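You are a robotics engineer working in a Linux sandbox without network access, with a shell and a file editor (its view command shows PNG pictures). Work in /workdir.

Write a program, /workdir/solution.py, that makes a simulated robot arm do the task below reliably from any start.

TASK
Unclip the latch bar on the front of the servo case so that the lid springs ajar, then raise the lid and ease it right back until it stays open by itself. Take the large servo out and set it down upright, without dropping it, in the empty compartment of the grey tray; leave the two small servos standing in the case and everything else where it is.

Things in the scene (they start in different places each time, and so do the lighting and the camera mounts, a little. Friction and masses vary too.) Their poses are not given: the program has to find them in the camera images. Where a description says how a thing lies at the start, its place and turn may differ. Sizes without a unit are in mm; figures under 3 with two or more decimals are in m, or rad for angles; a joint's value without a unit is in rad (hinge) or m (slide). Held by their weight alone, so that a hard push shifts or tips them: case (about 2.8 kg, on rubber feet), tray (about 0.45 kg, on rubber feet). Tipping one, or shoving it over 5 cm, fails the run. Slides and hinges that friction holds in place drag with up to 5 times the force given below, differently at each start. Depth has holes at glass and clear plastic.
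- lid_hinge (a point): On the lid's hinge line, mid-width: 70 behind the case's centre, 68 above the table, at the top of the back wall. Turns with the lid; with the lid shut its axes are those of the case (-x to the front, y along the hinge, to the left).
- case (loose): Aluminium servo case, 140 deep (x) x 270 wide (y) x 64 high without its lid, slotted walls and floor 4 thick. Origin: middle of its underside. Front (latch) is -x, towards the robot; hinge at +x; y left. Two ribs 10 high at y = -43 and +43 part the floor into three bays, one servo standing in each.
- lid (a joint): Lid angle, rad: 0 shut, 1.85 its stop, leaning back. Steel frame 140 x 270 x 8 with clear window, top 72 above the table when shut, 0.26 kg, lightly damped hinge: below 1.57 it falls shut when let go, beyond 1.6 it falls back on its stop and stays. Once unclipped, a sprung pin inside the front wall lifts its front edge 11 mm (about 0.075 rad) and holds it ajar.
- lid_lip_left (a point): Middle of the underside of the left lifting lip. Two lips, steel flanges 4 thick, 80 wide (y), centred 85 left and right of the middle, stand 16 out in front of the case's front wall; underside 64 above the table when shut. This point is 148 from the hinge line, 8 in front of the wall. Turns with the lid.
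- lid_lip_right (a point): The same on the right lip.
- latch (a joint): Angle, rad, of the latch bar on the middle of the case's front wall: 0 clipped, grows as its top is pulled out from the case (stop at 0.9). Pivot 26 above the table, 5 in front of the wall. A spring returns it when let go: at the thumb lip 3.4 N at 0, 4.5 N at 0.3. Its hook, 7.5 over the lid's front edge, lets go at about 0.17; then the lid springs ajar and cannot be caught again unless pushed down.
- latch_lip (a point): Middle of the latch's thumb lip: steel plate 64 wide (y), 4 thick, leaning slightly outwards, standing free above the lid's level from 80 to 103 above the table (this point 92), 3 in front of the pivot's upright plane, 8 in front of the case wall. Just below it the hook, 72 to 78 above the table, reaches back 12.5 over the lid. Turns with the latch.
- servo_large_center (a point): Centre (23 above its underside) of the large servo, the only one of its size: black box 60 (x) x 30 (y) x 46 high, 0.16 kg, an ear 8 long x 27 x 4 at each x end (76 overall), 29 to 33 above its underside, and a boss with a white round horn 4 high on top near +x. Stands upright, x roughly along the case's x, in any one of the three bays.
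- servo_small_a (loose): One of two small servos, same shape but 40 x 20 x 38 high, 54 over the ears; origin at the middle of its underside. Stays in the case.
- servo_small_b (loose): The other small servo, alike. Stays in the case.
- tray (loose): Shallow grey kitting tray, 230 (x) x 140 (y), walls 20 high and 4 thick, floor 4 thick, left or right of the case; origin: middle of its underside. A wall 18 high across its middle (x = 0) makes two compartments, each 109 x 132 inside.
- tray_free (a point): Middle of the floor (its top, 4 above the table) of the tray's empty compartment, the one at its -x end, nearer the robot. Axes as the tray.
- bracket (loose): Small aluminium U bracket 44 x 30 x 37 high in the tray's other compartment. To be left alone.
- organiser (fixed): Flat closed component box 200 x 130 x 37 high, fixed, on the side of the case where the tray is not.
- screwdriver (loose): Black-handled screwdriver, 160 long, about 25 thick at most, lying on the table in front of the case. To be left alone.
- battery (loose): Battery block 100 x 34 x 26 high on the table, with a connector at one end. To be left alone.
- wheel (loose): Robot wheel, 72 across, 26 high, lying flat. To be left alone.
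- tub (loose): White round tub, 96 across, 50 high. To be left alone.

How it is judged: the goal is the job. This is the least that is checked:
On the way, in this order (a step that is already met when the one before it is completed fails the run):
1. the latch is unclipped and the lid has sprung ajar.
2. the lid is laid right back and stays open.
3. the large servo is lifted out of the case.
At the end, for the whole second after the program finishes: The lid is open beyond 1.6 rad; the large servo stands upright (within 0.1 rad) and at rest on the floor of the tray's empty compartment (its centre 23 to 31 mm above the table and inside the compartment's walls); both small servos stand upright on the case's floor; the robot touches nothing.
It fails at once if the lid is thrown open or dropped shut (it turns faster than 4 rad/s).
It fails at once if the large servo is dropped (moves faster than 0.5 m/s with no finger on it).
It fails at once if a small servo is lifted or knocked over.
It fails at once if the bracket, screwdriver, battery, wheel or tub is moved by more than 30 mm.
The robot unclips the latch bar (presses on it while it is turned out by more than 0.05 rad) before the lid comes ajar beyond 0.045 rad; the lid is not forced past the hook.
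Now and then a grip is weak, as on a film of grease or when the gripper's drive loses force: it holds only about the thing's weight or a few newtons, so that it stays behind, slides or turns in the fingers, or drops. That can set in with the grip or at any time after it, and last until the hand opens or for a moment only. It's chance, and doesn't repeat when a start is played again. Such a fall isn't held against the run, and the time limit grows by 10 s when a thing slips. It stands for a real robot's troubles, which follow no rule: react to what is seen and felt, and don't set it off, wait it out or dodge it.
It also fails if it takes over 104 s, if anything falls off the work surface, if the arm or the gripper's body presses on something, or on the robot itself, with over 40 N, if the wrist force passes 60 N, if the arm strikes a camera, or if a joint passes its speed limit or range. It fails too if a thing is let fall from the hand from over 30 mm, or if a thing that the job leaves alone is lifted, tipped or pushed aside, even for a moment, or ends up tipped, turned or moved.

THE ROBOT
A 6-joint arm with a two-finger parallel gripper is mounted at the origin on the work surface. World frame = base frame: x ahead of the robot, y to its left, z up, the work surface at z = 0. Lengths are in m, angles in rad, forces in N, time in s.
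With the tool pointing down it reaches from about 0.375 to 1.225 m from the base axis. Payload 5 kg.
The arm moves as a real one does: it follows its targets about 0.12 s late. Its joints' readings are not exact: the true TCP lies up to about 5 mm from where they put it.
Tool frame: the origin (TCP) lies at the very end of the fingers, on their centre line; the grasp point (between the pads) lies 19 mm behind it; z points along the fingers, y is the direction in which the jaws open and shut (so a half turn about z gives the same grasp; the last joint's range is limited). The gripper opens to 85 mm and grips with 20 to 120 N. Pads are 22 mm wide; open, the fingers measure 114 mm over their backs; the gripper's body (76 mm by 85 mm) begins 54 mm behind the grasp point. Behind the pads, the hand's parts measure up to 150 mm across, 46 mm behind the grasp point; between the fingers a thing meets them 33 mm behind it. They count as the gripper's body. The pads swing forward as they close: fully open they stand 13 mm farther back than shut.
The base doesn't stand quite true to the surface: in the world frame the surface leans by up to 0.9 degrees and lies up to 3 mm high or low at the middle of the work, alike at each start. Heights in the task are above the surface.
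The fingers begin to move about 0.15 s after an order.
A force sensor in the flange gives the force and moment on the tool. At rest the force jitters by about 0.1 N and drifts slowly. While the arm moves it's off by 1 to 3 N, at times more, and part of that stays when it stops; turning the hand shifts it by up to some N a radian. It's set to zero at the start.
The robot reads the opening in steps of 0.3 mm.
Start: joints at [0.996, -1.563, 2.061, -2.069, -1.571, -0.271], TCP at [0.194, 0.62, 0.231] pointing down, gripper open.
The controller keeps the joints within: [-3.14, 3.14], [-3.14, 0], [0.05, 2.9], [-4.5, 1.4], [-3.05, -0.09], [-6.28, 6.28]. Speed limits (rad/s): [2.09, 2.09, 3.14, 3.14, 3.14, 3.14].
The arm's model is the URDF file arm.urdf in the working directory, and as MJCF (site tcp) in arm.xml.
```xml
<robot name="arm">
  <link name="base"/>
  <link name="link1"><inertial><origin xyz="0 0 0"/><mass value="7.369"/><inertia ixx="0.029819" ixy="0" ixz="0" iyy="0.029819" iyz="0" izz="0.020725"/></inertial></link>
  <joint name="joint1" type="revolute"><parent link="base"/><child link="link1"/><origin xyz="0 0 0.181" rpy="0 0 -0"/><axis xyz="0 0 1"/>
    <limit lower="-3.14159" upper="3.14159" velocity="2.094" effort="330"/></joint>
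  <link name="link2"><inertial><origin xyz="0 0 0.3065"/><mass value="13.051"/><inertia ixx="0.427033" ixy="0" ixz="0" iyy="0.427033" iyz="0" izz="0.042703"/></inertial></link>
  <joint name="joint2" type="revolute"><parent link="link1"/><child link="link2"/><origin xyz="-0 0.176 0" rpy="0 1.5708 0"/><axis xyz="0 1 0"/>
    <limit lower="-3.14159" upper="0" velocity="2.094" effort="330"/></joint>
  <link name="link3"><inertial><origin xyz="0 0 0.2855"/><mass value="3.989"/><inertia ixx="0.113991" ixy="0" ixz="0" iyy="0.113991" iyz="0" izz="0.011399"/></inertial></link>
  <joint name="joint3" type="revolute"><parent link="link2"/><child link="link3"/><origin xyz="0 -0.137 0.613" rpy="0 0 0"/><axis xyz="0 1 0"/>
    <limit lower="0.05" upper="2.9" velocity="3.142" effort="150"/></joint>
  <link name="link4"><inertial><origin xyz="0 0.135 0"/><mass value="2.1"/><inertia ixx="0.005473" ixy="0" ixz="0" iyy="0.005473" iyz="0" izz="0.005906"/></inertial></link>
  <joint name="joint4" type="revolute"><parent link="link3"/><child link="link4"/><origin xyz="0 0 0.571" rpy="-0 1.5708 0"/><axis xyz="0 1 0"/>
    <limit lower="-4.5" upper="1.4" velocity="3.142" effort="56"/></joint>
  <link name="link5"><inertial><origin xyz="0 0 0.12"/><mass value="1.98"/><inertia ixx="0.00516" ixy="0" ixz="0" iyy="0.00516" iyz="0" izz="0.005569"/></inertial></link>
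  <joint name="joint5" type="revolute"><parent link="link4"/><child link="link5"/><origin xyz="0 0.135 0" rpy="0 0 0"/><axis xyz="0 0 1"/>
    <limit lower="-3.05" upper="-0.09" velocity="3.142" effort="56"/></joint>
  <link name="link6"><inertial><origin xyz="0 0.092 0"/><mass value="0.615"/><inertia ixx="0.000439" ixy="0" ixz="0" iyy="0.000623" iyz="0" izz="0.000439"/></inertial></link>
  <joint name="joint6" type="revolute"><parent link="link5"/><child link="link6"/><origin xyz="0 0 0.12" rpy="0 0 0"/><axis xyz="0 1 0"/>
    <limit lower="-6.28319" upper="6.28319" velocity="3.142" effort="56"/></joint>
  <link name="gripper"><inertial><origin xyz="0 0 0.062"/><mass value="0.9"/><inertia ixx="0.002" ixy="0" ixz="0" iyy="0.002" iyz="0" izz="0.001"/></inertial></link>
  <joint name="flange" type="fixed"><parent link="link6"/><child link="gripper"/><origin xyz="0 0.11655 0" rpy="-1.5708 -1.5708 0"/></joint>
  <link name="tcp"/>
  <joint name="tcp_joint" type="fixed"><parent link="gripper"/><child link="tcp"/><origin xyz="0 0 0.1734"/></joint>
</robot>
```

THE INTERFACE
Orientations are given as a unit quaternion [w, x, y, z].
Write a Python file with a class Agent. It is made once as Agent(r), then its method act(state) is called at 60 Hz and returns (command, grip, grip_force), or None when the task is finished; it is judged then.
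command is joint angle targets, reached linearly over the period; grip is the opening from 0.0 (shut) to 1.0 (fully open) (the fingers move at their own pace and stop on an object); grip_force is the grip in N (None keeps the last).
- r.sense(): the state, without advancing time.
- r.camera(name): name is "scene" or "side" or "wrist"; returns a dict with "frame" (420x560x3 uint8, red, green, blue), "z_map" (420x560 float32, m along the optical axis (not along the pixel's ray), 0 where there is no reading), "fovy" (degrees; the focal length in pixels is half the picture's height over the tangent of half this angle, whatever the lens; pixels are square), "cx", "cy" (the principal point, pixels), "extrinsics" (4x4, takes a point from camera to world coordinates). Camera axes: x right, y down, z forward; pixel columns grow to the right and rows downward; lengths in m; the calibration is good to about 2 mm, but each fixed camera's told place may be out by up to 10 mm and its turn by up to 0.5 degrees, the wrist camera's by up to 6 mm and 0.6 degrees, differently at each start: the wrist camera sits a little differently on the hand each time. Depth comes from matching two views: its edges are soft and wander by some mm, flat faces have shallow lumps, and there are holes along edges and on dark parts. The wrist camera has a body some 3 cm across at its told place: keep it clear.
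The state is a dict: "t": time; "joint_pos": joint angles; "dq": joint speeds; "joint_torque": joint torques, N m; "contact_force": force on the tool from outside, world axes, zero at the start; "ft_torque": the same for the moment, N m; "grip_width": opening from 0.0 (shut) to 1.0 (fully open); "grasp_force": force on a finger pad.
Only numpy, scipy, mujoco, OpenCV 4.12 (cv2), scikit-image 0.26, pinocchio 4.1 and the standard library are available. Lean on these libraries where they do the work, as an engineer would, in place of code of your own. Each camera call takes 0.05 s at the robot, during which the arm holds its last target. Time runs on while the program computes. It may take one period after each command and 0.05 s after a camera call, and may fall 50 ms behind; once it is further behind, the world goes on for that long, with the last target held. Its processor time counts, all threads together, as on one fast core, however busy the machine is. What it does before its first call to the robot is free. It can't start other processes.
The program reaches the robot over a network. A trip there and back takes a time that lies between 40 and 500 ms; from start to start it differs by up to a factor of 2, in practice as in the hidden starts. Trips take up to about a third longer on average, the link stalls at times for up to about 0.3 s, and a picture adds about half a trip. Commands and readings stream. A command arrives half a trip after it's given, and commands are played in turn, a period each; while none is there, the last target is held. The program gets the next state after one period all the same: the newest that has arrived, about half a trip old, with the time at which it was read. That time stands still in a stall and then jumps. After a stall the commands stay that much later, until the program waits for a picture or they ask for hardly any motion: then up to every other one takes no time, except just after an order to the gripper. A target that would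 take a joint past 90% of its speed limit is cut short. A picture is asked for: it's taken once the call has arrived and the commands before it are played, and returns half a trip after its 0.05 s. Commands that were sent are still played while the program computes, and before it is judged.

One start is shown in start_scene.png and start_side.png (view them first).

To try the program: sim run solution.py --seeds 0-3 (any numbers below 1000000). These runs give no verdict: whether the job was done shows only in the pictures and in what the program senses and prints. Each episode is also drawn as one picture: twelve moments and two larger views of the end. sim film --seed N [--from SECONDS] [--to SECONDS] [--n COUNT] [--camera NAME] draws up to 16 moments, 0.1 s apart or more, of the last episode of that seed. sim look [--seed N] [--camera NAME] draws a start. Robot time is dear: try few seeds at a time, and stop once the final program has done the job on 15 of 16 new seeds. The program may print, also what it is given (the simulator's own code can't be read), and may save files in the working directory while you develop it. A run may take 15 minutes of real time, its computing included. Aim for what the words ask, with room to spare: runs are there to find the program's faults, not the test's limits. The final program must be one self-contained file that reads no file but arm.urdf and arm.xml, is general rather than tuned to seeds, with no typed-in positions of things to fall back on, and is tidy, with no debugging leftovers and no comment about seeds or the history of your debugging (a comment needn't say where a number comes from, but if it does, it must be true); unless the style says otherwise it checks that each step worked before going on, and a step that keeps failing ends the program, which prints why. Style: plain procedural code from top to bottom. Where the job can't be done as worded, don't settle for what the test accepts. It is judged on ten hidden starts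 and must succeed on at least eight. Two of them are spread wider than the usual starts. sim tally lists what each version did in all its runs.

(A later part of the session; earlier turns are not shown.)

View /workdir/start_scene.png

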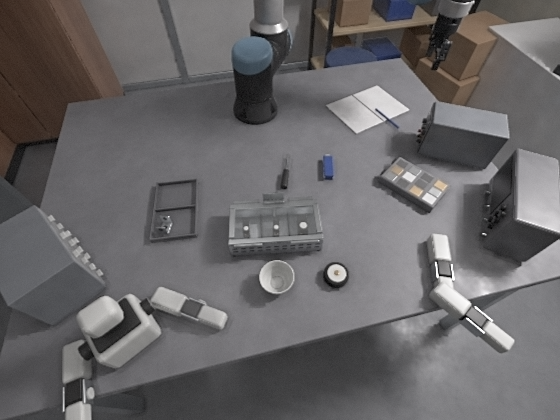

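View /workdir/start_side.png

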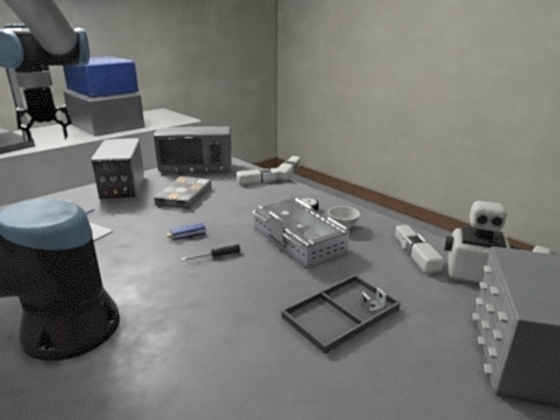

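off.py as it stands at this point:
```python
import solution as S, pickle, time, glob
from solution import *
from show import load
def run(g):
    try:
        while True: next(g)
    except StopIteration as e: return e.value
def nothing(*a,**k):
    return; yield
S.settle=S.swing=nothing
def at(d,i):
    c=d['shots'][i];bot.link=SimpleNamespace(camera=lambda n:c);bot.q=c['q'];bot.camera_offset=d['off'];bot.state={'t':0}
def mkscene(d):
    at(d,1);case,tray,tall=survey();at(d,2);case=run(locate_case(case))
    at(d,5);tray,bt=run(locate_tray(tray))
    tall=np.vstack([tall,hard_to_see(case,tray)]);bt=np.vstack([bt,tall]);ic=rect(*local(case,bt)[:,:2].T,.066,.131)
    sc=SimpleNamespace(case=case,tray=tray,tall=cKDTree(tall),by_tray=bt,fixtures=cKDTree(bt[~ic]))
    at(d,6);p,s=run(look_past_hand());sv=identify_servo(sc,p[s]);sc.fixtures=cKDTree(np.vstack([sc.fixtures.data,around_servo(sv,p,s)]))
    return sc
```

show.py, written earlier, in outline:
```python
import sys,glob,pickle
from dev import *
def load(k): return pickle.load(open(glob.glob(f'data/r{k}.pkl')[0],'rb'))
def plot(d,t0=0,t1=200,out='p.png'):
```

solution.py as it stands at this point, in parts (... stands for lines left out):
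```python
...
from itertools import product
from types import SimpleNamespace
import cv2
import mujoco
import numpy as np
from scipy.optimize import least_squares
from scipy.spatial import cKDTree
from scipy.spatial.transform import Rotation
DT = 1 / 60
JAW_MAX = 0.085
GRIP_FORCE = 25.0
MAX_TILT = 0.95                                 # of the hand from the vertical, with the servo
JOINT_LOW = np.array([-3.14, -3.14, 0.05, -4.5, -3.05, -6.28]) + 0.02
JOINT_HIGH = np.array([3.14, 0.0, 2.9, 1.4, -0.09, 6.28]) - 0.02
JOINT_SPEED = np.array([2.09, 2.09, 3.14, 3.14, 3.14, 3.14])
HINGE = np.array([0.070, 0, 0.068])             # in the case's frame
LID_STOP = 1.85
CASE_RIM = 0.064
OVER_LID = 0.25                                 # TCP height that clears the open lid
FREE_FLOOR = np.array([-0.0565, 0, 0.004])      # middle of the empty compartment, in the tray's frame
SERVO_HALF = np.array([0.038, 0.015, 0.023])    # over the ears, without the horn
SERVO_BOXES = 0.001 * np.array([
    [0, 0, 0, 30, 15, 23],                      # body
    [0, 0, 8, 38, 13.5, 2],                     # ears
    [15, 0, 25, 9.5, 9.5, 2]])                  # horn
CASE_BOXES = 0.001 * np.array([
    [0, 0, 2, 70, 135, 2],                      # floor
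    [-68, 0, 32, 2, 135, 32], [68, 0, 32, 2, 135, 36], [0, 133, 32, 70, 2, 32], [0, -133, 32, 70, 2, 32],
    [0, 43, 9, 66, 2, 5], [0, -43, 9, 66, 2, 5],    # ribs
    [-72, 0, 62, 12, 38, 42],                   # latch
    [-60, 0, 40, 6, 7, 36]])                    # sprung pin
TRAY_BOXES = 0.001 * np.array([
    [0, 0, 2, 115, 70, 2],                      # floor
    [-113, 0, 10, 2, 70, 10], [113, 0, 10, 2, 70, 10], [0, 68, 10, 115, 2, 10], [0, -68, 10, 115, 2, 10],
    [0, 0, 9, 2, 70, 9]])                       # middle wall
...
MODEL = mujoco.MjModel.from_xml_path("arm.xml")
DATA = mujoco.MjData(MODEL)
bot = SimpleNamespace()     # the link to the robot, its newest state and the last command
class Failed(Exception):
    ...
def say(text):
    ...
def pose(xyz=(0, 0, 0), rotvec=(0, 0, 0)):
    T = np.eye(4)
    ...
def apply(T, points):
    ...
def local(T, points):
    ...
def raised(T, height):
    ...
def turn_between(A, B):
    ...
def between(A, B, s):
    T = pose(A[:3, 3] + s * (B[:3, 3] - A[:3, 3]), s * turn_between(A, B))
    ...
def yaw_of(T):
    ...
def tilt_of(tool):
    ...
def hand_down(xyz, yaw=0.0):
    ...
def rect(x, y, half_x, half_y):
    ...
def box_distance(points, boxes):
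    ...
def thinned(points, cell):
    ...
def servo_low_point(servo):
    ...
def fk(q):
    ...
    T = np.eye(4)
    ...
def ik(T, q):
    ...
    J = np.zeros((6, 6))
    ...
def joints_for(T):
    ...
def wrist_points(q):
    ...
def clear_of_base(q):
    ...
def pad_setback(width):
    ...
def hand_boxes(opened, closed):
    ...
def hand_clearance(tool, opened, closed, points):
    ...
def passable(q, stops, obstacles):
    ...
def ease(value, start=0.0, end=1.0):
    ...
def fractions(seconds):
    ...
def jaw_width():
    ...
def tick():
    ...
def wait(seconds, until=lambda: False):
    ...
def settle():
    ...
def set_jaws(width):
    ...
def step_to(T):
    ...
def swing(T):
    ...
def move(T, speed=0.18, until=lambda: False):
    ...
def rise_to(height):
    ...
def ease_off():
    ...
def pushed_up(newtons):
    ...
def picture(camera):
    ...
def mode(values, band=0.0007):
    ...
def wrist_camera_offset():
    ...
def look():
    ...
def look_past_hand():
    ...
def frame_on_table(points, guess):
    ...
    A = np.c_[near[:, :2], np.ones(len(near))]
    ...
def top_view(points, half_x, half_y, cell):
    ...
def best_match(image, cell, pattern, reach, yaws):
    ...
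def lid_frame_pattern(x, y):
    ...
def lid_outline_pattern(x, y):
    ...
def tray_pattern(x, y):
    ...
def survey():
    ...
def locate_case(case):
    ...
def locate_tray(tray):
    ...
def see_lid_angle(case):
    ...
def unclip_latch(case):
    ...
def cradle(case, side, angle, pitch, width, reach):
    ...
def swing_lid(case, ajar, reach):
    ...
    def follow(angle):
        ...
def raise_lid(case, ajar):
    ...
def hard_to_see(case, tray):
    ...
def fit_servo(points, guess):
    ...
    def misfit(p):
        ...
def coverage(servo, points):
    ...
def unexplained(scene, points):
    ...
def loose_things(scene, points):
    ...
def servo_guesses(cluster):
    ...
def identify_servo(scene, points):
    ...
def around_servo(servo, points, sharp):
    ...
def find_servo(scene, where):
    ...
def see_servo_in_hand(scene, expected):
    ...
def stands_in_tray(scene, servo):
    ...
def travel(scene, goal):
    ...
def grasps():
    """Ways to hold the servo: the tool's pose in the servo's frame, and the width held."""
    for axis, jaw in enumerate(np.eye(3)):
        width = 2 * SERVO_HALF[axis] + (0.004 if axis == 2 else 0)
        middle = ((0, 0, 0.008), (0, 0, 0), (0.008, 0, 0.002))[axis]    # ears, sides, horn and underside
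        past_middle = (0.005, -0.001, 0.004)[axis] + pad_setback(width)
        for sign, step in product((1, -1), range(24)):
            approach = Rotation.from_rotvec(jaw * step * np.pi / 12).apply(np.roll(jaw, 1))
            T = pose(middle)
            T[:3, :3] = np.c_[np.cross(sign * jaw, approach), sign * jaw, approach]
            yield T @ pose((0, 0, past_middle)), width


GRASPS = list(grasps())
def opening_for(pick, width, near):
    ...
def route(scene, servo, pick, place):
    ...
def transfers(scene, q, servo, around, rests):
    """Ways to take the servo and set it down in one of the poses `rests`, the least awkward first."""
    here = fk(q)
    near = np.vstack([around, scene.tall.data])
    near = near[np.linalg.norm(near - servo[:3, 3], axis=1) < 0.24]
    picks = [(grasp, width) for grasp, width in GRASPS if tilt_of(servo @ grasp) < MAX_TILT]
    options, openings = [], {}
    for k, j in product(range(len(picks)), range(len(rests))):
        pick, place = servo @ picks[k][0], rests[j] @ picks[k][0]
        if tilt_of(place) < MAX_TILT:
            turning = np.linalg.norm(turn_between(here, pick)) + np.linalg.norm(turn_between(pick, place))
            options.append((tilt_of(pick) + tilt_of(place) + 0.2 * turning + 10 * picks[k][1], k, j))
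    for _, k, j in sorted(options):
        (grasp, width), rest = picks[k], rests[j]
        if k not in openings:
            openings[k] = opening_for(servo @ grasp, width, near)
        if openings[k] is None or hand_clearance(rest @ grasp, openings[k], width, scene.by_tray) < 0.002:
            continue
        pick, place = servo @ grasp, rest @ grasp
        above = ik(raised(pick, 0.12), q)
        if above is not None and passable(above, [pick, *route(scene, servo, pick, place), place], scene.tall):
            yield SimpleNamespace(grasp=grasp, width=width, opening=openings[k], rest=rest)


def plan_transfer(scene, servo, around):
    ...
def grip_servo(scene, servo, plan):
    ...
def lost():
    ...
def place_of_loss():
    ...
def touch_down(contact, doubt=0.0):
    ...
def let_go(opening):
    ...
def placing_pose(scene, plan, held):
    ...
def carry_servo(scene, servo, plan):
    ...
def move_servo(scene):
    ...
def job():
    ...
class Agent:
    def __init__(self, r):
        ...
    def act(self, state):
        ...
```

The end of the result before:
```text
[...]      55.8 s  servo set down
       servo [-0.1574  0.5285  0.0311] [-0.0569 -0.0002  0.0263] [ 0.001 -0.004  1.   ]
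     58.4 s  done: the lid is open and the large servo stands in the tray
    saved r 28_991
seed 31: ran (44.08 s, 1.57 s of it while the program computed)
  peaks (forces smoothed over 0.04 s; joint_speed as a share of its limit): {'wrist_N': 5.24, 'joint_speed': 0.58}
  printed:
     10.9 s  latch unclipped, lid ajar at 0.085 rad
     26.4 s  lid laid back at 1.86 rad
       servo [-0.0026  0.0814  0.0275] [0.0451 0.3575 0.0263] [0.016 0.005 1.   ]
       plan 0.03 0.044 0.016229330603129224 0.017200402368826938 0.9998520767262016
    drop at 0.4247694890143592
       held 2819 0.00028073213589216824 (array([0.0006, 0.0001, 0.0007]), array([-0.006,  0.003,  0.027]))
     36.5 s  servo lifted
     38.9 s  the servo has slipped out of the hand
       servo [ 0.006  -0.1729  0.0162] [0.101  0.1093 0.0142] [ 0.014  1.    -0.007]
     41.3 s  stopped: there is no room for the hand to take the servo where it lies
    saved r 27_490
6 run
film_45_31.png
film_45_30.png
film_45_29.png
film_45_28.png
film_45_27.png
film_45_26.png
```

```bash
cd /workdir; cat > t6.py <<'E'
from off import *
from show import shots
import io,contextlib
L=[]
for key in ('24_403','23_747','27_490'):
    d=load(key);L.append(d['shots'][-1])
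    with contextlib.redirect_stdout(io.StringIO()):
        sc=mkscene(d);at(d,-1);p,s=run(look_past_hand());sv=identify_servo(sc,p[s]);ar=around_servo(sv,p,s)
    near=np.vstack([ar,sc.tall.data]);print(key,(np.linalg.inv(sc.case)@sv).round(3))
    R=[]
    for g,w in GRASPS:
        T=sv@g
        if tilt_of(T)<MAX_TILT:
            o=min(w+.008,.085);q=local(T,near);dd=box_distance(q,hand_boxes(o,w));k=dd.argmin()
            R.append((-dd[k],'%.3f tilt %.2f room %.4f'%(w,tilt_of(T),dd[k]),q[k].round(3).tolist(),local(sc.case,near[k]).round(3).tolist()))
    for r in sorted(R)[:8]: print(r[1:])
shots(dict(shots=L),range(3))
E
OMP_NUM_THREADS=1 python t6.py
```

View /workdir/v.png

```text
24_403 [[ 0.964 -0.267  0.007  0.016]
 [ 0.257  0.937  0.236  0.055]
 [-0.07  -0.226  0.972  0.019]
 [ 0.     0.     0.     1.   ]]
('0.030 tilt 0.52 room -0.0073', [-0.001, 0.023, -0.025], [-0.002, 0.079, 0.037])
('0.030 tilt 0.52 room -0.0073', [0.001, -0.023, -0.025], [-0.002, 0.079, 0.037])
('0.030 tilt 0.24 room -0.0074', [-0.001, 0.025, -0.023], [0.01, 0.083, 0.036])
('0.030 tilt 0.31 room -0.0078', [-0.0, -0.024, -0.023], [0.004, 0.081, 0.037])
('0.030 tilt 0.31 room -0.0078', [0.0, 0.024, -0.023], [0.004, 0.081, 0.037])
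('0.030 tilt 0.39 room -0.0090', [-0.029, -0.033, -0.093], [0.076, 0.057, 0.104])
('0.030 tilt 0.39 room -0.0090', [0.029, 0.033, -0.093], [0.076, 0.057, 0.104])
('0.076 tilt 0.76 room -0.0159', [-0.003, 0.059, -0.076], [0.066, 0.111, 0.069])
23_747 [[-0.108  0.994  0.011 -0.046]
 [ 0.958  0.107 -0.267 -0.04 ]
 [-0.267 -0.019 -0.964  0.038]
 [ 0.     0.     0.     1.   ]]
('0.076 tilt 0.59 room 0.0097', [0.029, 0.027, -0.052], [-0.056, -0.004, 0.067])
('0.076 tilt 0.38 room -0.0018', [-0.018, -0.027, -0.058], [-0.056, -0.004, 0.067])
('0.076 tilt 0.38 room -0.0018', [0.018, 0.027, -0.058], [-0.056, -0.004, 0.067])
('0.030 tilt 0.26 room -0.0074', [-0.001, 0.023, -0.026], [-0.068, -0.048, 0.064])
('0.030 tilt 0.26 room -0.0074', [0.001, -0.023, -0.026], [-0.068, -0.048, 0.064])
('0.030 tilt 0.52 room -0.0079', [0.0, -0.024, -0.029], [-0.068, -0.057, 0.063])
('0.030 tilt 0.52 room -0.0079', [-0.0, 0.024, -0.029], [-0.068, -0.057, 0.063])
('0.030 tilt 0.78 room -0.0079', [0.0, -0.024, -0.035], [-0.067, -0.067, 0.063])
27_490 [[ 0.873  0.008  0.488  0.006]
 [ 0.488 -0.005 -0.873 -0.173]
 [-0.005  1.    -0.008  0.016]
 [ 0.     0.     0.     1.   ]]
('0.076 tilt 0.27 room -0.0048', [-0.005, -0.045, -0.019], [-0.027, -0.207, 0.019])
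('0.076 tilt 0.27 room -0.0048', [0.005, 0.045, -0.019], [-0.027, -0.207, 0.019])
('0.076 tilt 0.53 room -0.0055', [-0.005, -0.044, -0.023], [-0.024, -0.208, 0.021])
('0.076 tilt 0.53 room -0.0055', [0.005, 0.044, -0.023], [-0.024, -0.208, 0.021])
('0.076 tilt 0.79 room -0.0057', [-0.004, -0.044, -0.024], [-0.024, -0.21, 0.02])
('0.076 tilt 0.79 room -0.0057', [0.004, 0.044, -0.024], [-0.024, -0.21, 0.02])
('0.050 tilt 0.02 room -0.0067', [0.011, 0.048, -0.056], [-0.018, -0.135, 0.065])
('0.076 tilt 0.02 room -0.0073', [-0.012, -0.067, -0.063], [0.063, -0.137, 0.064])
```

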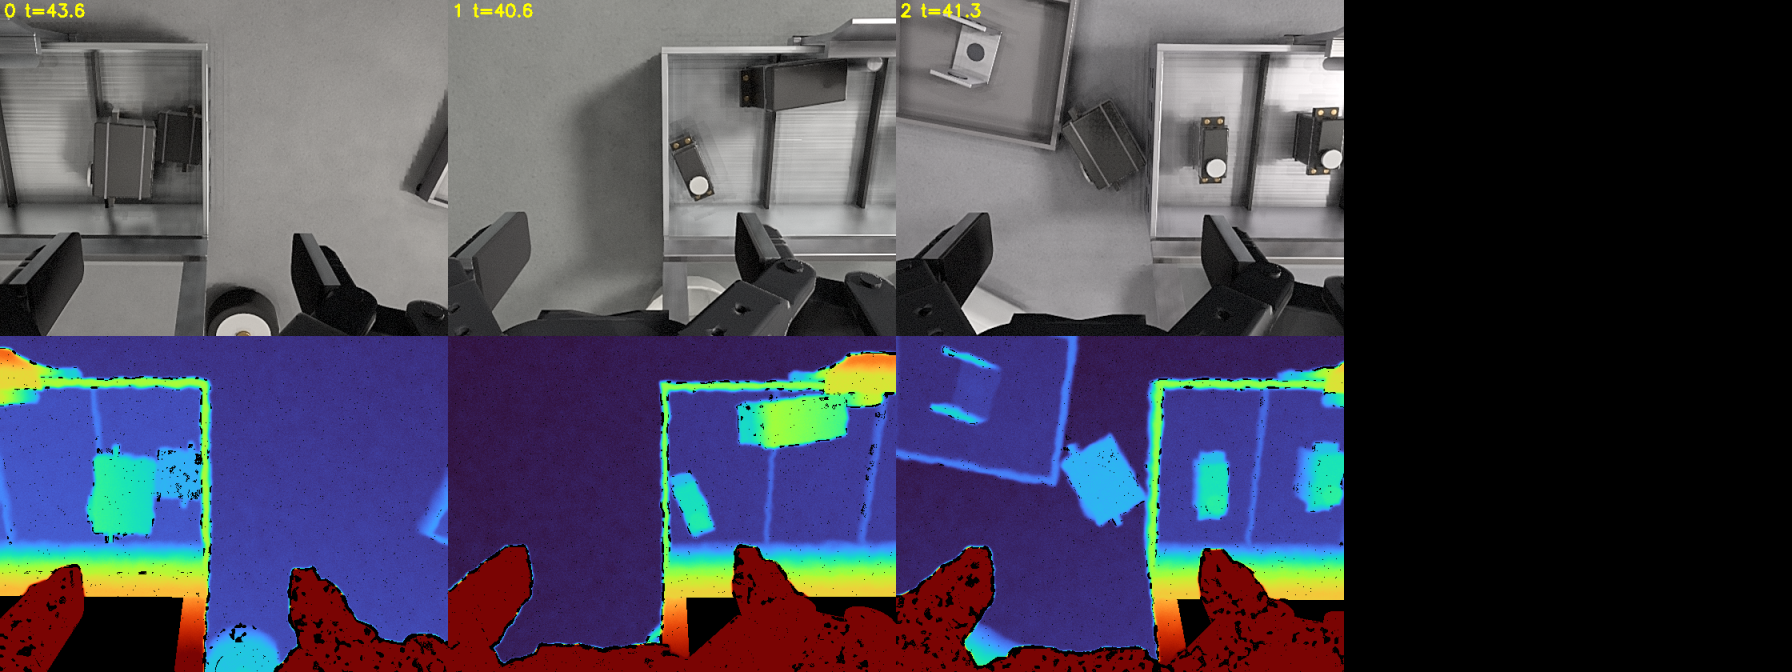

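```bash
cd /workdir; python - <<'E'
s=open('solution.py').read()
def rep(a,b):
    global s
    assert s.count(a)==1,a
    s=s.replace(a,b)
rep("the tool's pose in the servo's frame, and the width held.","the tool's pose in the servo's frame, the width held, and a handicap.")
rep('''            yield T @ pose((0, 0, past_middle)), width
''','''            yield T @ pose((0, 0, past_middle)), width, 10 * width
            if axis > 0 or abs(approach[1]) > 0.9:      # a fingertip grip for tight spots, if it still finds the ears
                yield T @ pose((0, 0, past_middle - 0.011)), width, 10 * width + 2
''')
rep("picks = [(grasp, width) for grasp, width in GRASPS if tilt_of(servo @ grasp) < MAX_TILT]","picks = [way for way in GRASPS if tilt_of(servo @ way[0]) < MAX_TILT]")
rep("0.2 * turning + 10 * picks[k][1]","0.2 * turning + picks[k][2]")
rep("(grasp, width), rest = picks[k], rests[j]","(grasp, width, _), rest = picks[k], rests[j]")
open('dbg.py','w').write(s)
s=''.join(l for l in s.splitlines(True) if '#DBG' not in l)
open('solution.py','w').write(s)
E
cat > t7.py <<'E'
from off import *
for key,i in (('27_490',-1),('28_991',6),('21_814',9)):
    d=load(key);sc=mkscene(d);at(d,i);p,s=run(look_past_hand());sv=identify_servo(sc,p[s]);ar=around_servo(sv,p,s)
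    t=time.process_time()
    try: pl=plan_transfer(sc,sv,ar);print(key,pl.width,pl.opening,pl.grasp[:3,3].round(4),tilt_of(sv@pl.grasp),tilt_of(pl.rest@pl.grasp))
    except Failed as e: print(e)
    print(time.process_time()-t)
E
OMP_NUM_THREADS=1 python t7.py; sed -n '/^# -* finding the servo/,$p' solution.py; awk 'length>120' solution.py
```

```text
there is no room for the hand to take the servo where it lies
2.3215955370000003
28_991 0.03 0.044 [-0.      0.      0.0005] 0.015574109417218972 0.004461738937655329
0.13984479400000005
21_814 0.076 0.08399999999999999 [ 0.      0.0104 -0.0024] 0.7964539290669358 0.77292922588482
0.06821677800000003
# ---------------------------------------------------------------- finding the servo

def fit_servo(points, guess):
    """The servo pose near `guess` that best explains the points, and their mean misfit (capped at 3 mm)."""
    points = local(guess, points[::max(1, len(points) // 500)])

    def misfit(p):
        return np.r_[box_distance(local(pose(p[:3], p[3:]), points), SERVO_BOXES), 0.1 * p[:3], 0.003 * p[3:]]

    fit = least_squares(misfit, np.zeros(6), loss="soft_l1", f_scale=0.0007, x_scale=[1, 1, 1, 30, 30, 30],
                        max_nfev=25, ftol=1e-3)
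    return guess @ pose(fit.x[:3], fit.x[3:]), np.minimum(np.abs(fit.fun[:-6]), 0.003).mean()


def coverage(servo, points):
    """The share of the body's uppermost face on which there are points."""
    half = SERVO_BOXES[0, 3:]
    axis = np.argmax(np.abs(servo[2, :3]))
    face = np.insert(np.mgrid[-0.85:0.85:9j, -0.85:0.85:9j].reshape(2, -1).T, axis, np.sign(servo[2, axis]), axis=1)
    flatten = np.insert([1.0, 1.0], axis, 0.3)      # so that the horn and the ears count as part of their face
    return np.mean(cKDTree(local(servo, points) * flatten).query(face * half * flatten)[0] < 0.0025)


def unexplained(scene, points):
    """The points that are not on the table, the case, the tray or anything else known to stay put."""
    points = points[local(scene.case, points)[:, 2] > 0.012]
    for frame, boxes in ((scene.case, CASE_BOXES), (scene.tray, TRAY_BOXES)):
        points = points[box_distance(local(frame, points), boxes) > 0.005]
    return points[np.isinf(scene.fixtures.query(points, distance_upper_bound=0.005)[0])]


def loose_things(scene, points):
    """Clusters of unexplained points of about the servo's size, the largest first."""
    points = unexplained(scene, thinned(points[points[:, 2] < 0.12], 0.0015))
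    if len(points) == 0:
        return []
    cells = ((points[:, :2] - points[:, :2].min(axis=0)) / 0.003).astype(int)
    taken = np.zeros(cells.max(axis=0) + 1, np.uint8)
    taken[tuple(cells.T)] = 1
    count, labels = cv2.connectedComponents(taken)
    clusters = [points[labels[tuple(cells.T)] == label] for label in range(1, count)]
    return sorted((c for c in clusters if len(c) > 350 and np.ptp(c, axis=0).max() < 0.13), key=len, reverse=True)


def servo_guesses(cluster):
    """Poses of a servo that fills the cluster's outline: upright first, then on each other face."""
    (x, y), (a, b), degrees = cv2.minAreaRect(np.float32(cluster[:, :2]))
    yaw = np.radians(degrees) + (np.pi / 2 if b > a else 0)
    top = np.percentile(cluster[:, 2], 70)
    quarter = np.pi / 2
    for roll, pitch, half in ((0, 0, 0.023), (quarter, 0, 0.015), (-quarter, 0, 0.015), (np.pi, 0, 0.023),
                              (0, quarter, 0.030), (0, -quarter, 0.030)):
        yield [pose((x, y, top - half), (0, 0, yaw + turn)) @ pose(rotvec=(roll, pitch, 0)) for turn in (0, np.pi)]


def identify_servo(scene, points):
    """The pose of the large servo among these points, or None."""
    best, least = None, 0.0011
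    for cluster in loose_things(scene, points)[:4]:
        for guesses in servo_guesses(cluster):
            for guess in guesses:
                servo, misfit = fit_servo(cluster, guess)
                if misfit < least and coverage(servo, cluster) > 0.75:
                    best, least = servo, misfit
            if least < 0.0007 and best[2, 2] > 0.99 and coverage(best, cluster) > 0.9:
                return best
        if least < 0.0007:
            break
    return best


def around_servo(servo, points, sharp):
    """Points on everything but the servo."""
    points = thinned(points[sharp], 0.003)
    return points[box_distance(local(servo, points), SERVO_BOXES) > 0.005]


def find_servo(scene, where):
    """Look for the servo near this place; returns its pose and points on the things around it."""
    bot.width = JAW_MAX
    x, y, _ = local(scene.case, where)
    for dx, dy in ((0, 0), (-0.1, 0), (0.1, 0), (0, 0.15), (0, -0.15)):
        for height in (0.16, 0.2, OVER_LID):
            view = scene.case @ hand_down((x + dx + 0.01, y + dy, height))
            if hand_clearance(view, JAW_MAX, JAW_MAX, scene.tall.data) > 0.025:
                break
        if not clear_of_base(joints_for(view)):
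            continue
        yield from travel(scene, view)
        points, sharp = yield from look_past_hand()
        servo = identify_servo(scene, points[sharp])
        if servo is not None:
            return servo, around_servo(servo, points, sharp)
    raise Failed("the large servo is nowhere to be seen")


def see_servo_in_hand(scene, expected):
    """The servo's pose in the tool frame, or None if it cannot be made out between the fingers."""
    points, sharp = yield from look()
    tool, width = fk(bot.q), jaw_width()
    x, y, z = local(tool, points).T
    on_pads = rect(x, np.abs(y) - width / 2 - 0.008, 0.014, 0.010)
    in_hand = sharp & rect(x, y, 0.055, width / 2 + 0.003) & (np.abs(z) < 0.038) & ~on_pads
    points = local(tool, unexplained(scene, thinned(points[in_hand], 0.001)))
    if len(points) < 150:
        return None
    best, least = None, 0.0015
    for turn, slide in product((0, 0.5, -0.5, 1.0, -1.0), (0, 0.012)):
        held, misfit = fit_servo(points, pose((0, 0, slide), (0, turn, 0)) @ expected)
        if misfit < least:
            best, least = held, misfit
        if least < 0.0006:
            break
    return best


def stands_in_tray(scene, servo):
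    x, y, z = local(scene.tray, servo[:3, 3]) - FREE_FLOOR
    upright = servo[:3, 2] @ scene.tray[:3, 2] > np.cos(0.06)
    return upright and rect(x, y, 0.04, 0.052) and abs(z - SERVO_HALF[2]) < 0.004


# ---------------------------------------------------------------- moving the servo

def travel(scene, goal):
    """Take the empty hand to `goal`, above anything tall that is in the way."""
    start = fk(bot.q)
    if any(hand_clearance(between(start, goal, s), JAW_MAX, JAW_MAX, scene.tall.data) < 0.02
           for s in np.linspace(0.1, 0.9, 9)) or not passable(bot.q, [goal], scene.tall):
        yield from rise_to(OVER_LID)
        yield from swing(raised(goal, max(OVER_LID - goal[2, 3], 0)))
    yield from move(goal, 0.25)


def grasps():
    """Ways to hold the servo: the tool's pose in the servo's frame, the width held, and a handicap."""
    for axis, jaw in enumerate(np.eye(3)):
        width = 2 * SERVO_HALF[axis] + (0.004 if axis == 2 else 0)
        middle = ((0, 0, 0.008), (0, 0, 0), (0.008, 0, 0.002))[axis]    # ears, sides, horn and underside
        past_middle = (0.005, -0.001, 0.004)[axis] + pad_setback(width)
        for sign, step in product((1, -1), range(24)):
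            approach = Rotation.from_rotvec(jaw * step * np.pi / 12).apply(np.roll(jaw, 1))
            T = pose(middle)
            T[:3, :3] = np.c_[np.cross(sign * jaw, approach), sign * jaw, approach]
            yield T @ pose((0, 0, past_middle)), width, 10 * width
            if axis > 0 or abs(approach[1]) > 0.9:      # a fingertip grip for tight spots, if it still finds the ears
                yield T @ pose((0, 0, past_middle - 0.011)), width, 10 * width + 2


GRASPS = list(grasps())


def opening_for(pick, width, near):
    """An opening with which the hand can come in to this grasp without touching anything, or None."""
    for play, room in ((0.014, 0.003), (0.008, 0.001)):
        opening = min(width + play, JAW_MAX)
        if all(hand_clearance(pick @ pose((0, 0, -back)), opening, width, near) > room for back in (0, 0.03)):
            return opening
    return None


def route(scene, servo, pick, place):
    """Stops for the hand between picking and placing: first the lift, last the hover over the tray."""
    lifted = raised(pick, max(scene.case[2, 3] + CASE_RIM + 0.02 - servo_low_point(servo), 0.03))
    stops = [lifted]
    x, y, z = local(scene.case, lifted[:3, 3])
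    tray_y = local(scene.case, place[:3, 3])[1]
    outside = 0.175 if x < 0.05 else 0.24       # past the case's side wall, or well clear of the lid
    if np.sign(tray_y) * y < outside - 0.01:
        stops.append(pose(apply(scene.case, (x, np.sign(tray_y) * outside, z)) - lifted[:3, 3]) @ lifted)
    if abs(tray_y) < 0.25:                      # the tray is hard by the case: only come down over it
        stops.append(raised(place, lifted[2, 3] - place[2, 3]))
    return stops + [raised(place, 0.035)]


def transfers(scene, q, servo, around, rests):
    """Ways to take the servo and set it down in one of the poses `rests`, the least awkward first."""
    here = fk(q)
    near = np.vstack([around, scene.tall.data])
    near = near[np.linalg.norm(near - servo[:3, 3], axis=1) < 0.24]
    picks = [way for way in GRASPS if tilt_of(servo @ way[0]) < MAX_TILT]
    options, openings = [], {}
    for k, j in product(range(len(picks)), range(len(rests))):
        pick, place = servo @ picks[k][0], rests[j] @ picks[k][0]
        if tilt_of(place) < MAX_TILT:
            turning = np.linalg.norm(turn_between(here, pick)) + np.linalg.norm(turn_between(pick, place))
            options.append((tilt_of(pick) + tilt_of(place) + 0.2 * turning + picks[k][2], k, j))
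    for _, k, j in sorted(options):
        (grasp, width, _), rest = picks[k], rests[j]
        if k not in openings:
            openings[k] = opening_for(servo @ grasp, width, near)
        if openings[k] is None or hand_clearance(rest @ grasp, openings[k], width, scene.by_tray) < 0.002:
            continue
        pick, place = servo @ grasp, rest @ grasp
        above = ik(raised(pick, 0.12), q)
        if above is not None and passable(above, [pick, *route(scene, servo, pick, place), place], scene.tall):
            yield SimpleNamespace(grasp=grasp, width=width, opening=openings[k], rest=rest)


def plan_transfer(scene, servo, around):
    """A way to stand the servo in the compartment, or else to lay it there so that it can be stood up next."""
    floor = scene.tray @ pose(FREE_FLOOR)
    upright = [floor @ pose((0, 0, SERVO_HALF[2]), (0, 0, k * np.pi / 2)) for k in range(4)]
    plan = next(transfers(scene, bot.q, servo, around, upright), None)
    if plan is None:
        above = joints_for(floor @ hand_down((0, 0, 0.16)))
        lying = [floor @ pose((0, 0, SERVO_HALF[1]), (0, 0, across + skew)) @ pose(rotvec=(np.pi / 2, 0, 0))
                 for across, skew in product((-np.pi / 2, np.pi / 2), (-0.6, -0.3, 0, 0.3, 0.6))]
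        lying = [rest for rest in lying
                 if any(step.opening == JAW_MAX for step in transfers(scene, above, rest, scene.by_tray, upright))]
        lying += [rest @ pose(rotvec=(0, 0, np.pi)) for rest in lying]
        plan = next(transfers(scene, bot.q, servo, around, lying), None)
    if plan is None:
        raise Failed("there is no room for the hand to take the servo where it lies")
    return plan


def grip_servo(scene, servo, plan):
    """Close in on the servo and grip it; returns its pose as last seen, or None if the grip is not good."""
    bot.width = plan.opening
    standoff = servo @ plan.grasp @ pose((0, 0, -0.065))
    if tilt_of(standoff) > 0.2:
        yield from travel(scene, raised(standoff, 0.07))
        yield from move(standoff)
    else:
        yield from travel(scene, standoff)
    yield from set_jaws(plan.opening)
    points, sharp = yield from look_past_hand()
    points = thinned(points[sharp], 0.001)
    points = points[(box_distance(local(servo, points), SERVO_BOXES) < 0.004)
                    & (points[:, 2] > servo_low_point(servo) + 0.012)]
    if len(points) < 200:
        return None
    servo, _ = fit_servo(points, servo)
    yield from move(servo @ plan.grasp @ pose((0, 0, -0.045)))
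    if not (yield from move(servo @ plan.grasp, 0.045, pushed_up(10))):
        say("the fingers met something on the way in")
        return None
    yield from settle()
    for _ in range(2):
        bot.width = 0.0
        yield from wait(1.5, lambda: bot.state["grasp_force"] > 0.6 * GRIP_FORCE)
        yield from wait(0.2)
        if abs(jaw_width() - plan.width) < 0.006 and bot.state["grasp_force"] > 0.5 * GRIP_FORCE:
            return servo
        say(f"poor grip: {jaw_width() * 1000:.0f} mm, {bot.state['grasp_force']:.0f} N")
        yield from set_jaws(plan.opening)
    return None


def lost():
    """Whether the fingers have closed on nothing."""
    return jaw_width() < 0.015


def place_of_loss():
    say("the servo has slipped out of the hand")
    return fk(bot.state["joint_pos"])[:3, 3]


def touch_down(contact, doubt=0.0):
    """Lower the held servo until it is felt to stand, with the tool at `contact` or up to `doubt` higher."""
    felt = pushed_up(7)
    if (yield from move(raised(contact, doubt + 0.002), 0.035, lambda: felt() or lost())):
        yield from settle()
        felt_lightly = pushed_up(2.5)
        for s in fractions(3.4 + doubt / 0.005):
            if felt() or felt_lightly() or lost():
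                break
            yield from step_to(raised(contact, doubt + 0.002 - (doubt + 0.006) * s))
    yield from ease_off()
    yield from settle()


def let_go(opening):
    yield from set_jaws(opening)
    yield from move(fk(bot.q) @ pose((0, 0, -0.05)), 0.08)
    yield from rise_to(0.13)


def placing_pose(scene, plan, held):
    """The tool pose that puts the servo, as it is now held, on the floor and as level as room allows."""
    for share in (1.0, 0.75, 0.5, 0.25, 0.0):
        tool = between(plan.rest @ plan.grasp, plan.rest @ np.linalg.inv(held), share)
        servo = tool @ held
        tool[:3, 3] += (*(plan.rest - servo)[:2, 3], servo_low_point(plan.rest) - servo_low_point(servo))
        if (tilt_of(tool) < MAX_TILT and hand_clearance(tool, plan.opening, plan.width, scene.by_tray) > 0.001
                and passable(bot.q, [tool], scene.tall)):
            break
    return tool


def carry_servo(scene, servo, plan):
    """Lift the gripped servo, carry it over and set it down; returns the place to look for it afterwards."""
    pick, place, gripped = fk(bot.q), plan.rest @ plan.grasp, np.linalg.inv(plan.grasp)
    lifted, *stops = route(scene, servo, pick, place)
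    yield from move(lifted, 0.08, lost)
    held = None if lost() else (yield from see_servo_in_hand(scene, gripped))
    if lost():
        return place_of_loss()
    if held is None:
        say("cannot make out the servo in the hand: putting it back for a new grip")
        yield from touch_down(pick, doubt=0.025)
        return servo[:3, 3]
    if np.linalg.norm((held - gripped)[:3, 3]) > 0.005 or np.linalg.norm(turn_between(gripped, held)) > 0.15:
        say("the servo is slipping: putting it back for a new grip")
        sag = max(servo_low_point(servo) - servo_low_point(pick @ held), 0)
        yield from touch_down(raised(pick, sag), doubt=0.003)
        return servo[:3, 3]
    say("servo lifted")

    for stop in stops:
        if not (yield from move(stop, 0.15, lost)):
            return place_of_loss()
    held = yield from see_servo_in_hand(scene, held)
    if held is None:
        yield from touch_down(place, doubt=0.025)
    else:
        place = placing_pose(scene, plan, held)
        if np.linalg.norm(turn_between(fk(bot.q), place)) > 0.08:
            say("the servo has turned in the fingers: levelling it")
            yield from move(raised(place, 0.025), 0.1, lost)
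        yield from touch_down(place)
    if lost():
        return place_of_loss()
    say("servo set down")
    return plan.rest[:3, 3]


def move_servo(scene):
    """Take the servo to the tray, from wherever it is, until it is seen to stand there."""
    where = scene.case[:3, 3]
    for tries_left in range(5, -1, -1):
        servo, around = yield from find_servo(scene, where)
        if stands_in_tray(scene, servo):
            return
        if tries_left == 5:
            scene.fixtures = cKDTree(np.vstack([scene.fixtures.data, around]))
        if tries_left:
            plan = plan_transfer(scene, servo, around)
            where = servo[:3, 3]
            servo = yield from grip_servo(scene, servo, plan)
            if servo is not None:
                where = yield from carry_servo(scene, servo, plan)
            yield from let_go(plan.opening)
    raise Failed("the servo is still not standing in the tray after five tries")


# ---------------------------------------------------------------- the job

def job():
    try:
        bot.camera_offset = wrist_camera_offset()
        case, tray, tall = survey()
        yield from rise_to(OVER_LID + 0.06)
        case = yield from locate_case(case)
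        ajar = yield from unclip_latch(case)
        yield from raise_lid(case, ajar)
        tray, by_tray = yield from locate_tray(tray)
        tall = np.vstack([tall, hard_to_see(case, tray)])
        by_tray = np.vstack([by_tray, tall])
        in_case = rect(*local(case, by_tray)[:, :2].T, 0.066, 0.131)
        yield from move_servo(SimpleNamespace(case=case, tray=tray, tall=cKDTree(tall), by_tray=by_tray,
                                              fixtures=cKDTree(by_tray[~in_case])))
        say("done: the lid is open and the large servo stands in the tray")
    except Failed as reason:
        say(f"stopped: {reason}")


class Agent:
    def __init__(self, r):
        bot.link, bot.state = r, r.sense()
        bot.q, bot.width = np.array(bot.state["joint_pos"]), JAW_MAX
        self.script, self.started = job(), False

    def act(self, state):
        try:
            return self.script.send(state if self.started else None)
        except StopIteration:
            return None
        finally:
            self.started = True
```

```bash
cd /workdir; python - <<'E'
s=open('solution.py').read()
def rep(a,b):
    global s
    assert s.count(a)==1,a
    s=s.replace(a,b)
rep("the tool's pose in the servo's frame, the width held, and a handicap.","the tool's pose in the servo's frame, and the width held.")
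rep('''            yield T @ pose((0, 0, past_middle)), width, 10 * width
            if axis > 0 or abs(approach[1]) > 0.9:      # a fingertip grip for tight spots, if it still finds the ears
                yield T @ pose((0, 0, past_middle - 0.011)), width, 10 * width + 2
''','''            yield T @ pose((0, 0, past_middle)), width
''')
i=s.index("    picks = [way");j=s.index("        if k not in openings")
s=s[:i]+'''    picks = [(grasp, width) for grasp, width in GRASPS if tilt_of(servo @ grasp) < MAX_TILT]
    options, openings = [], {}
    for (k, (grasp, width)), (j, rest) in product(enumerate(picks), enumerate(rests)):
        pick, place = servo @ grasp, rest @ grasp
        if tilt_of(place) < MAX_TILT:
            turning = np.linalg.norm(turn_between(here, pick)) + np.linalg.norm(turn_between(pick, place))
            options.append((tilt_of(pick) + tilt_of(place) + 0.2 * turning + 10 * width, k, j))
    for _, k, j in sorted(options):
        (grasp, width), rest = picks[k], rests[j]
'''+s[j:]
rep('''    if plan is None:
        raise Failed("there is no room for the hand to take the servo where it lies")
''','')
rep('or else to lay it there so that it can be stood up next.','else one to lay it there ready for that, else None.')
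rep("((0, 0), (-0.1, 0), (0.1, 0),","((0, 0), (0.01, 0.01), (-0.1, 0), (0.1, 0),")
i=s.index("def move_servo");j=s.index("# ---------------------------------------------------------------- the job")
s=s[:i]+'''def move_servo(scene):
    """Take the servo to the tray, from wherever it is, until it is seen to stand there."""
    servo, around = yield from find_servo(scene, scene.case[:3, 3])
    scene.fixtures = cKDTree(np.vstack([scene.fixtures.data, around]))
    for _ in range(5):
        where = servo[:3, 3]
        plan = plan_transfer(scene, servo, around)
        if plan is None:
            say("no room for the hand to take the servo where it lies")
        else:
            servo = yield from grip_servo(scene, servo, plan)
            if servo is not None:
                where = yield from carry_servo(scene, servo, plan)
            yield from let_go(plan.opening)
        servo, around = yield from find_servo(scene, where)
        if stands_in_tray(scene, servo):
            return
    raise Failed("the servo is still not standing in the tray after five tries")


'''+s[j:]
rep('''        yield from move_servo(SimpleNamespace(case=case, tray=tray, tall=cKDTree(tall), by_tray=by_tray,
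                                              fixtures=cKDTree(by_tray[~in_case])))
''','''        scene = SimpleNamespace(case=case, tray=tray,
                                tall=cKDTree(tall),                     # what the wrist must keep away from
                                by_tray=by_tray,                        # what the hand must miss when placing
                                fixtures=cKDTree(by_tray[~in_case]))    # what cannot be the large servo
        yield from move_servo(scene)
''')
open('solution.py','w').write(s)
E
sim run solution.py --seeds 100-107
```

```text
seed 100: ran (61.83 s, 1.23 s of it while the program computed)
  peaks (forces smoothed over 0.04 s; joint_speed as a share of its limit): {'wrist_N': 10.07, 'joint_speed': 0.58}
  printed:
     11.2 s  latch unclipped, lid ajar at 0.073 rad
     27.9 s  lid laid back at 1.85 rad
     39.0 s  the servo has slipped out of the hand
     48.1 s  servo lifted
     56.8 s  servo set down
     59.7 s  done: the lid is open and the large servo stands in the tray
seed 101: ran (47.15 s, 1.18 s of it while the program computed)
  peaks (forces smoothed over 0.04 s; joint_speed as a share of its limit): {'wrist_N': 9.59, 'joint_speed': 0.57}
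  printed:
     11.0 s  latch unclipped, lid ajar at 0.088 rad
     26.0 s  lid laid back at 1.86 rad
     36.9 s  servo lifted
     42.9 s  servo set down
     45.4 s  done: the lid is open and the large servo stands in the tray
seed 102: ran (51.63 s, 1.19 s of it while the program computed)
  peaks (forces smoothed over 0.04 s; joint_speed as a share of its limit): {'wrist_N': 13.08, 'joint_speed': 0.58}
  printed:
     11.0 s  latch unclipped, lid ajar at 0.077 rad
     29.0 s  lid laid back at 1.86 rad
     39.8 s  servo lifted
     46.7 s  servo set down
     49.5 s  done: the lid is open and the large servo stands in the tray
seed 103: ran (46.43 s, 1.01 s of it while the program computed)
  peaks (forces smoothed over 0.04 s; joint_speed as a share of its limit): {'wrist_N': 8.11, 'joint_speed': 0.58}
  printed:
     10.5 s  latch unclipped, lid ajar at 0.080 rad
     26.9 s  lid laid back at 1.86 rad
     35.7 s  servo lifted
     42.2 s  servo set down
     44.8 s  done: the lid is open and the large servo stands in the tray
seed 104: ran (49.62 s, 0.77 s of it while the program computed)
  peaks (forces smoothed over 0.04 s; joint_speed as a share of its limit): {'wrist_N': 12.95, 'joint_speed': 0.58}
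  printed:
     10.2 s  latch unclipped, lid ajar at 0.077 rad
     26.4 s  lid laid back at 1.84 rad
     36.3 s  servo lifted
     45.2 s  servo set down
     47.8 s  done: the lid is open and the large servo stands in the tray
seed 105: ran (50.33 s, 0.92 s of it while the program computed)
  peaks (forces smoothed over 0.04 s; joint_speed as a share of its limit): {'wrist_N': 10.44, 'joint_speed': 0.58}
  printed:
     10.3 s  latch unclipped, lid ajar at 0.080 rad
     27.2 s  lid laid back at 1.85 rad
     37.9 s  servo lifted
     46.0 s  servo set down
     48.4 s  done: the lid is open and the large servo stands in the tray
seed 106: ran (49.23 s, 0.88 s of it while the program computed)
  peaks (forces smoothed over 0.04 s; joint_speed as a share of its limit): {'wrist_N': 9.55, 'joint_speed': 0.58}
  printed:
     10.8 s  latch unclipped, lid ajar at 0.071 rad
     26.7 s  lid laid back at 1.84 rad
     37.1 s  servo lifted
     45.0 s  servo set down
     47.5 s  done: the lid is open and the large servo stands in the tray
seed 107: ran (47.94 s, 0.66 s of it while the program computed)
  peaks (forces smoothed over 0.04 s; joint_speed as a share of its limit): {'wrist_N': 6.47, 'joint_speed': 0.58}
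  printed:
     10.6 s  latch unclipped, lid ajar at 0.076 rad
     26.8 s  lid laid back at 1.86 rad
     36.8 s  servo lifted
     43.7 s  servo set down
     46.1 s  done: the lid is open and the large servo stands in the tray
seed 100 drawn, picture: /workdir/pics/film_53_100.png
seed 101 drawn, picture: /workdir/pics/film_53_101.png
seed 102 drawn, picture: /workdir/pics/film_53_102.png
seed 103 drawn, picture: /workdir/pics/film_53_103.png
seed 104 drawn, picture: /workdir/pics/film_53_104.png
seed 105 drawn, picture: /workdir/pics/film_53_105.png
seed 106 drawn, picture: /workdir/pics/film_53_106.png
seed 107 drawn, picture: /workdir/pics/film_53_107.png
8 run
```

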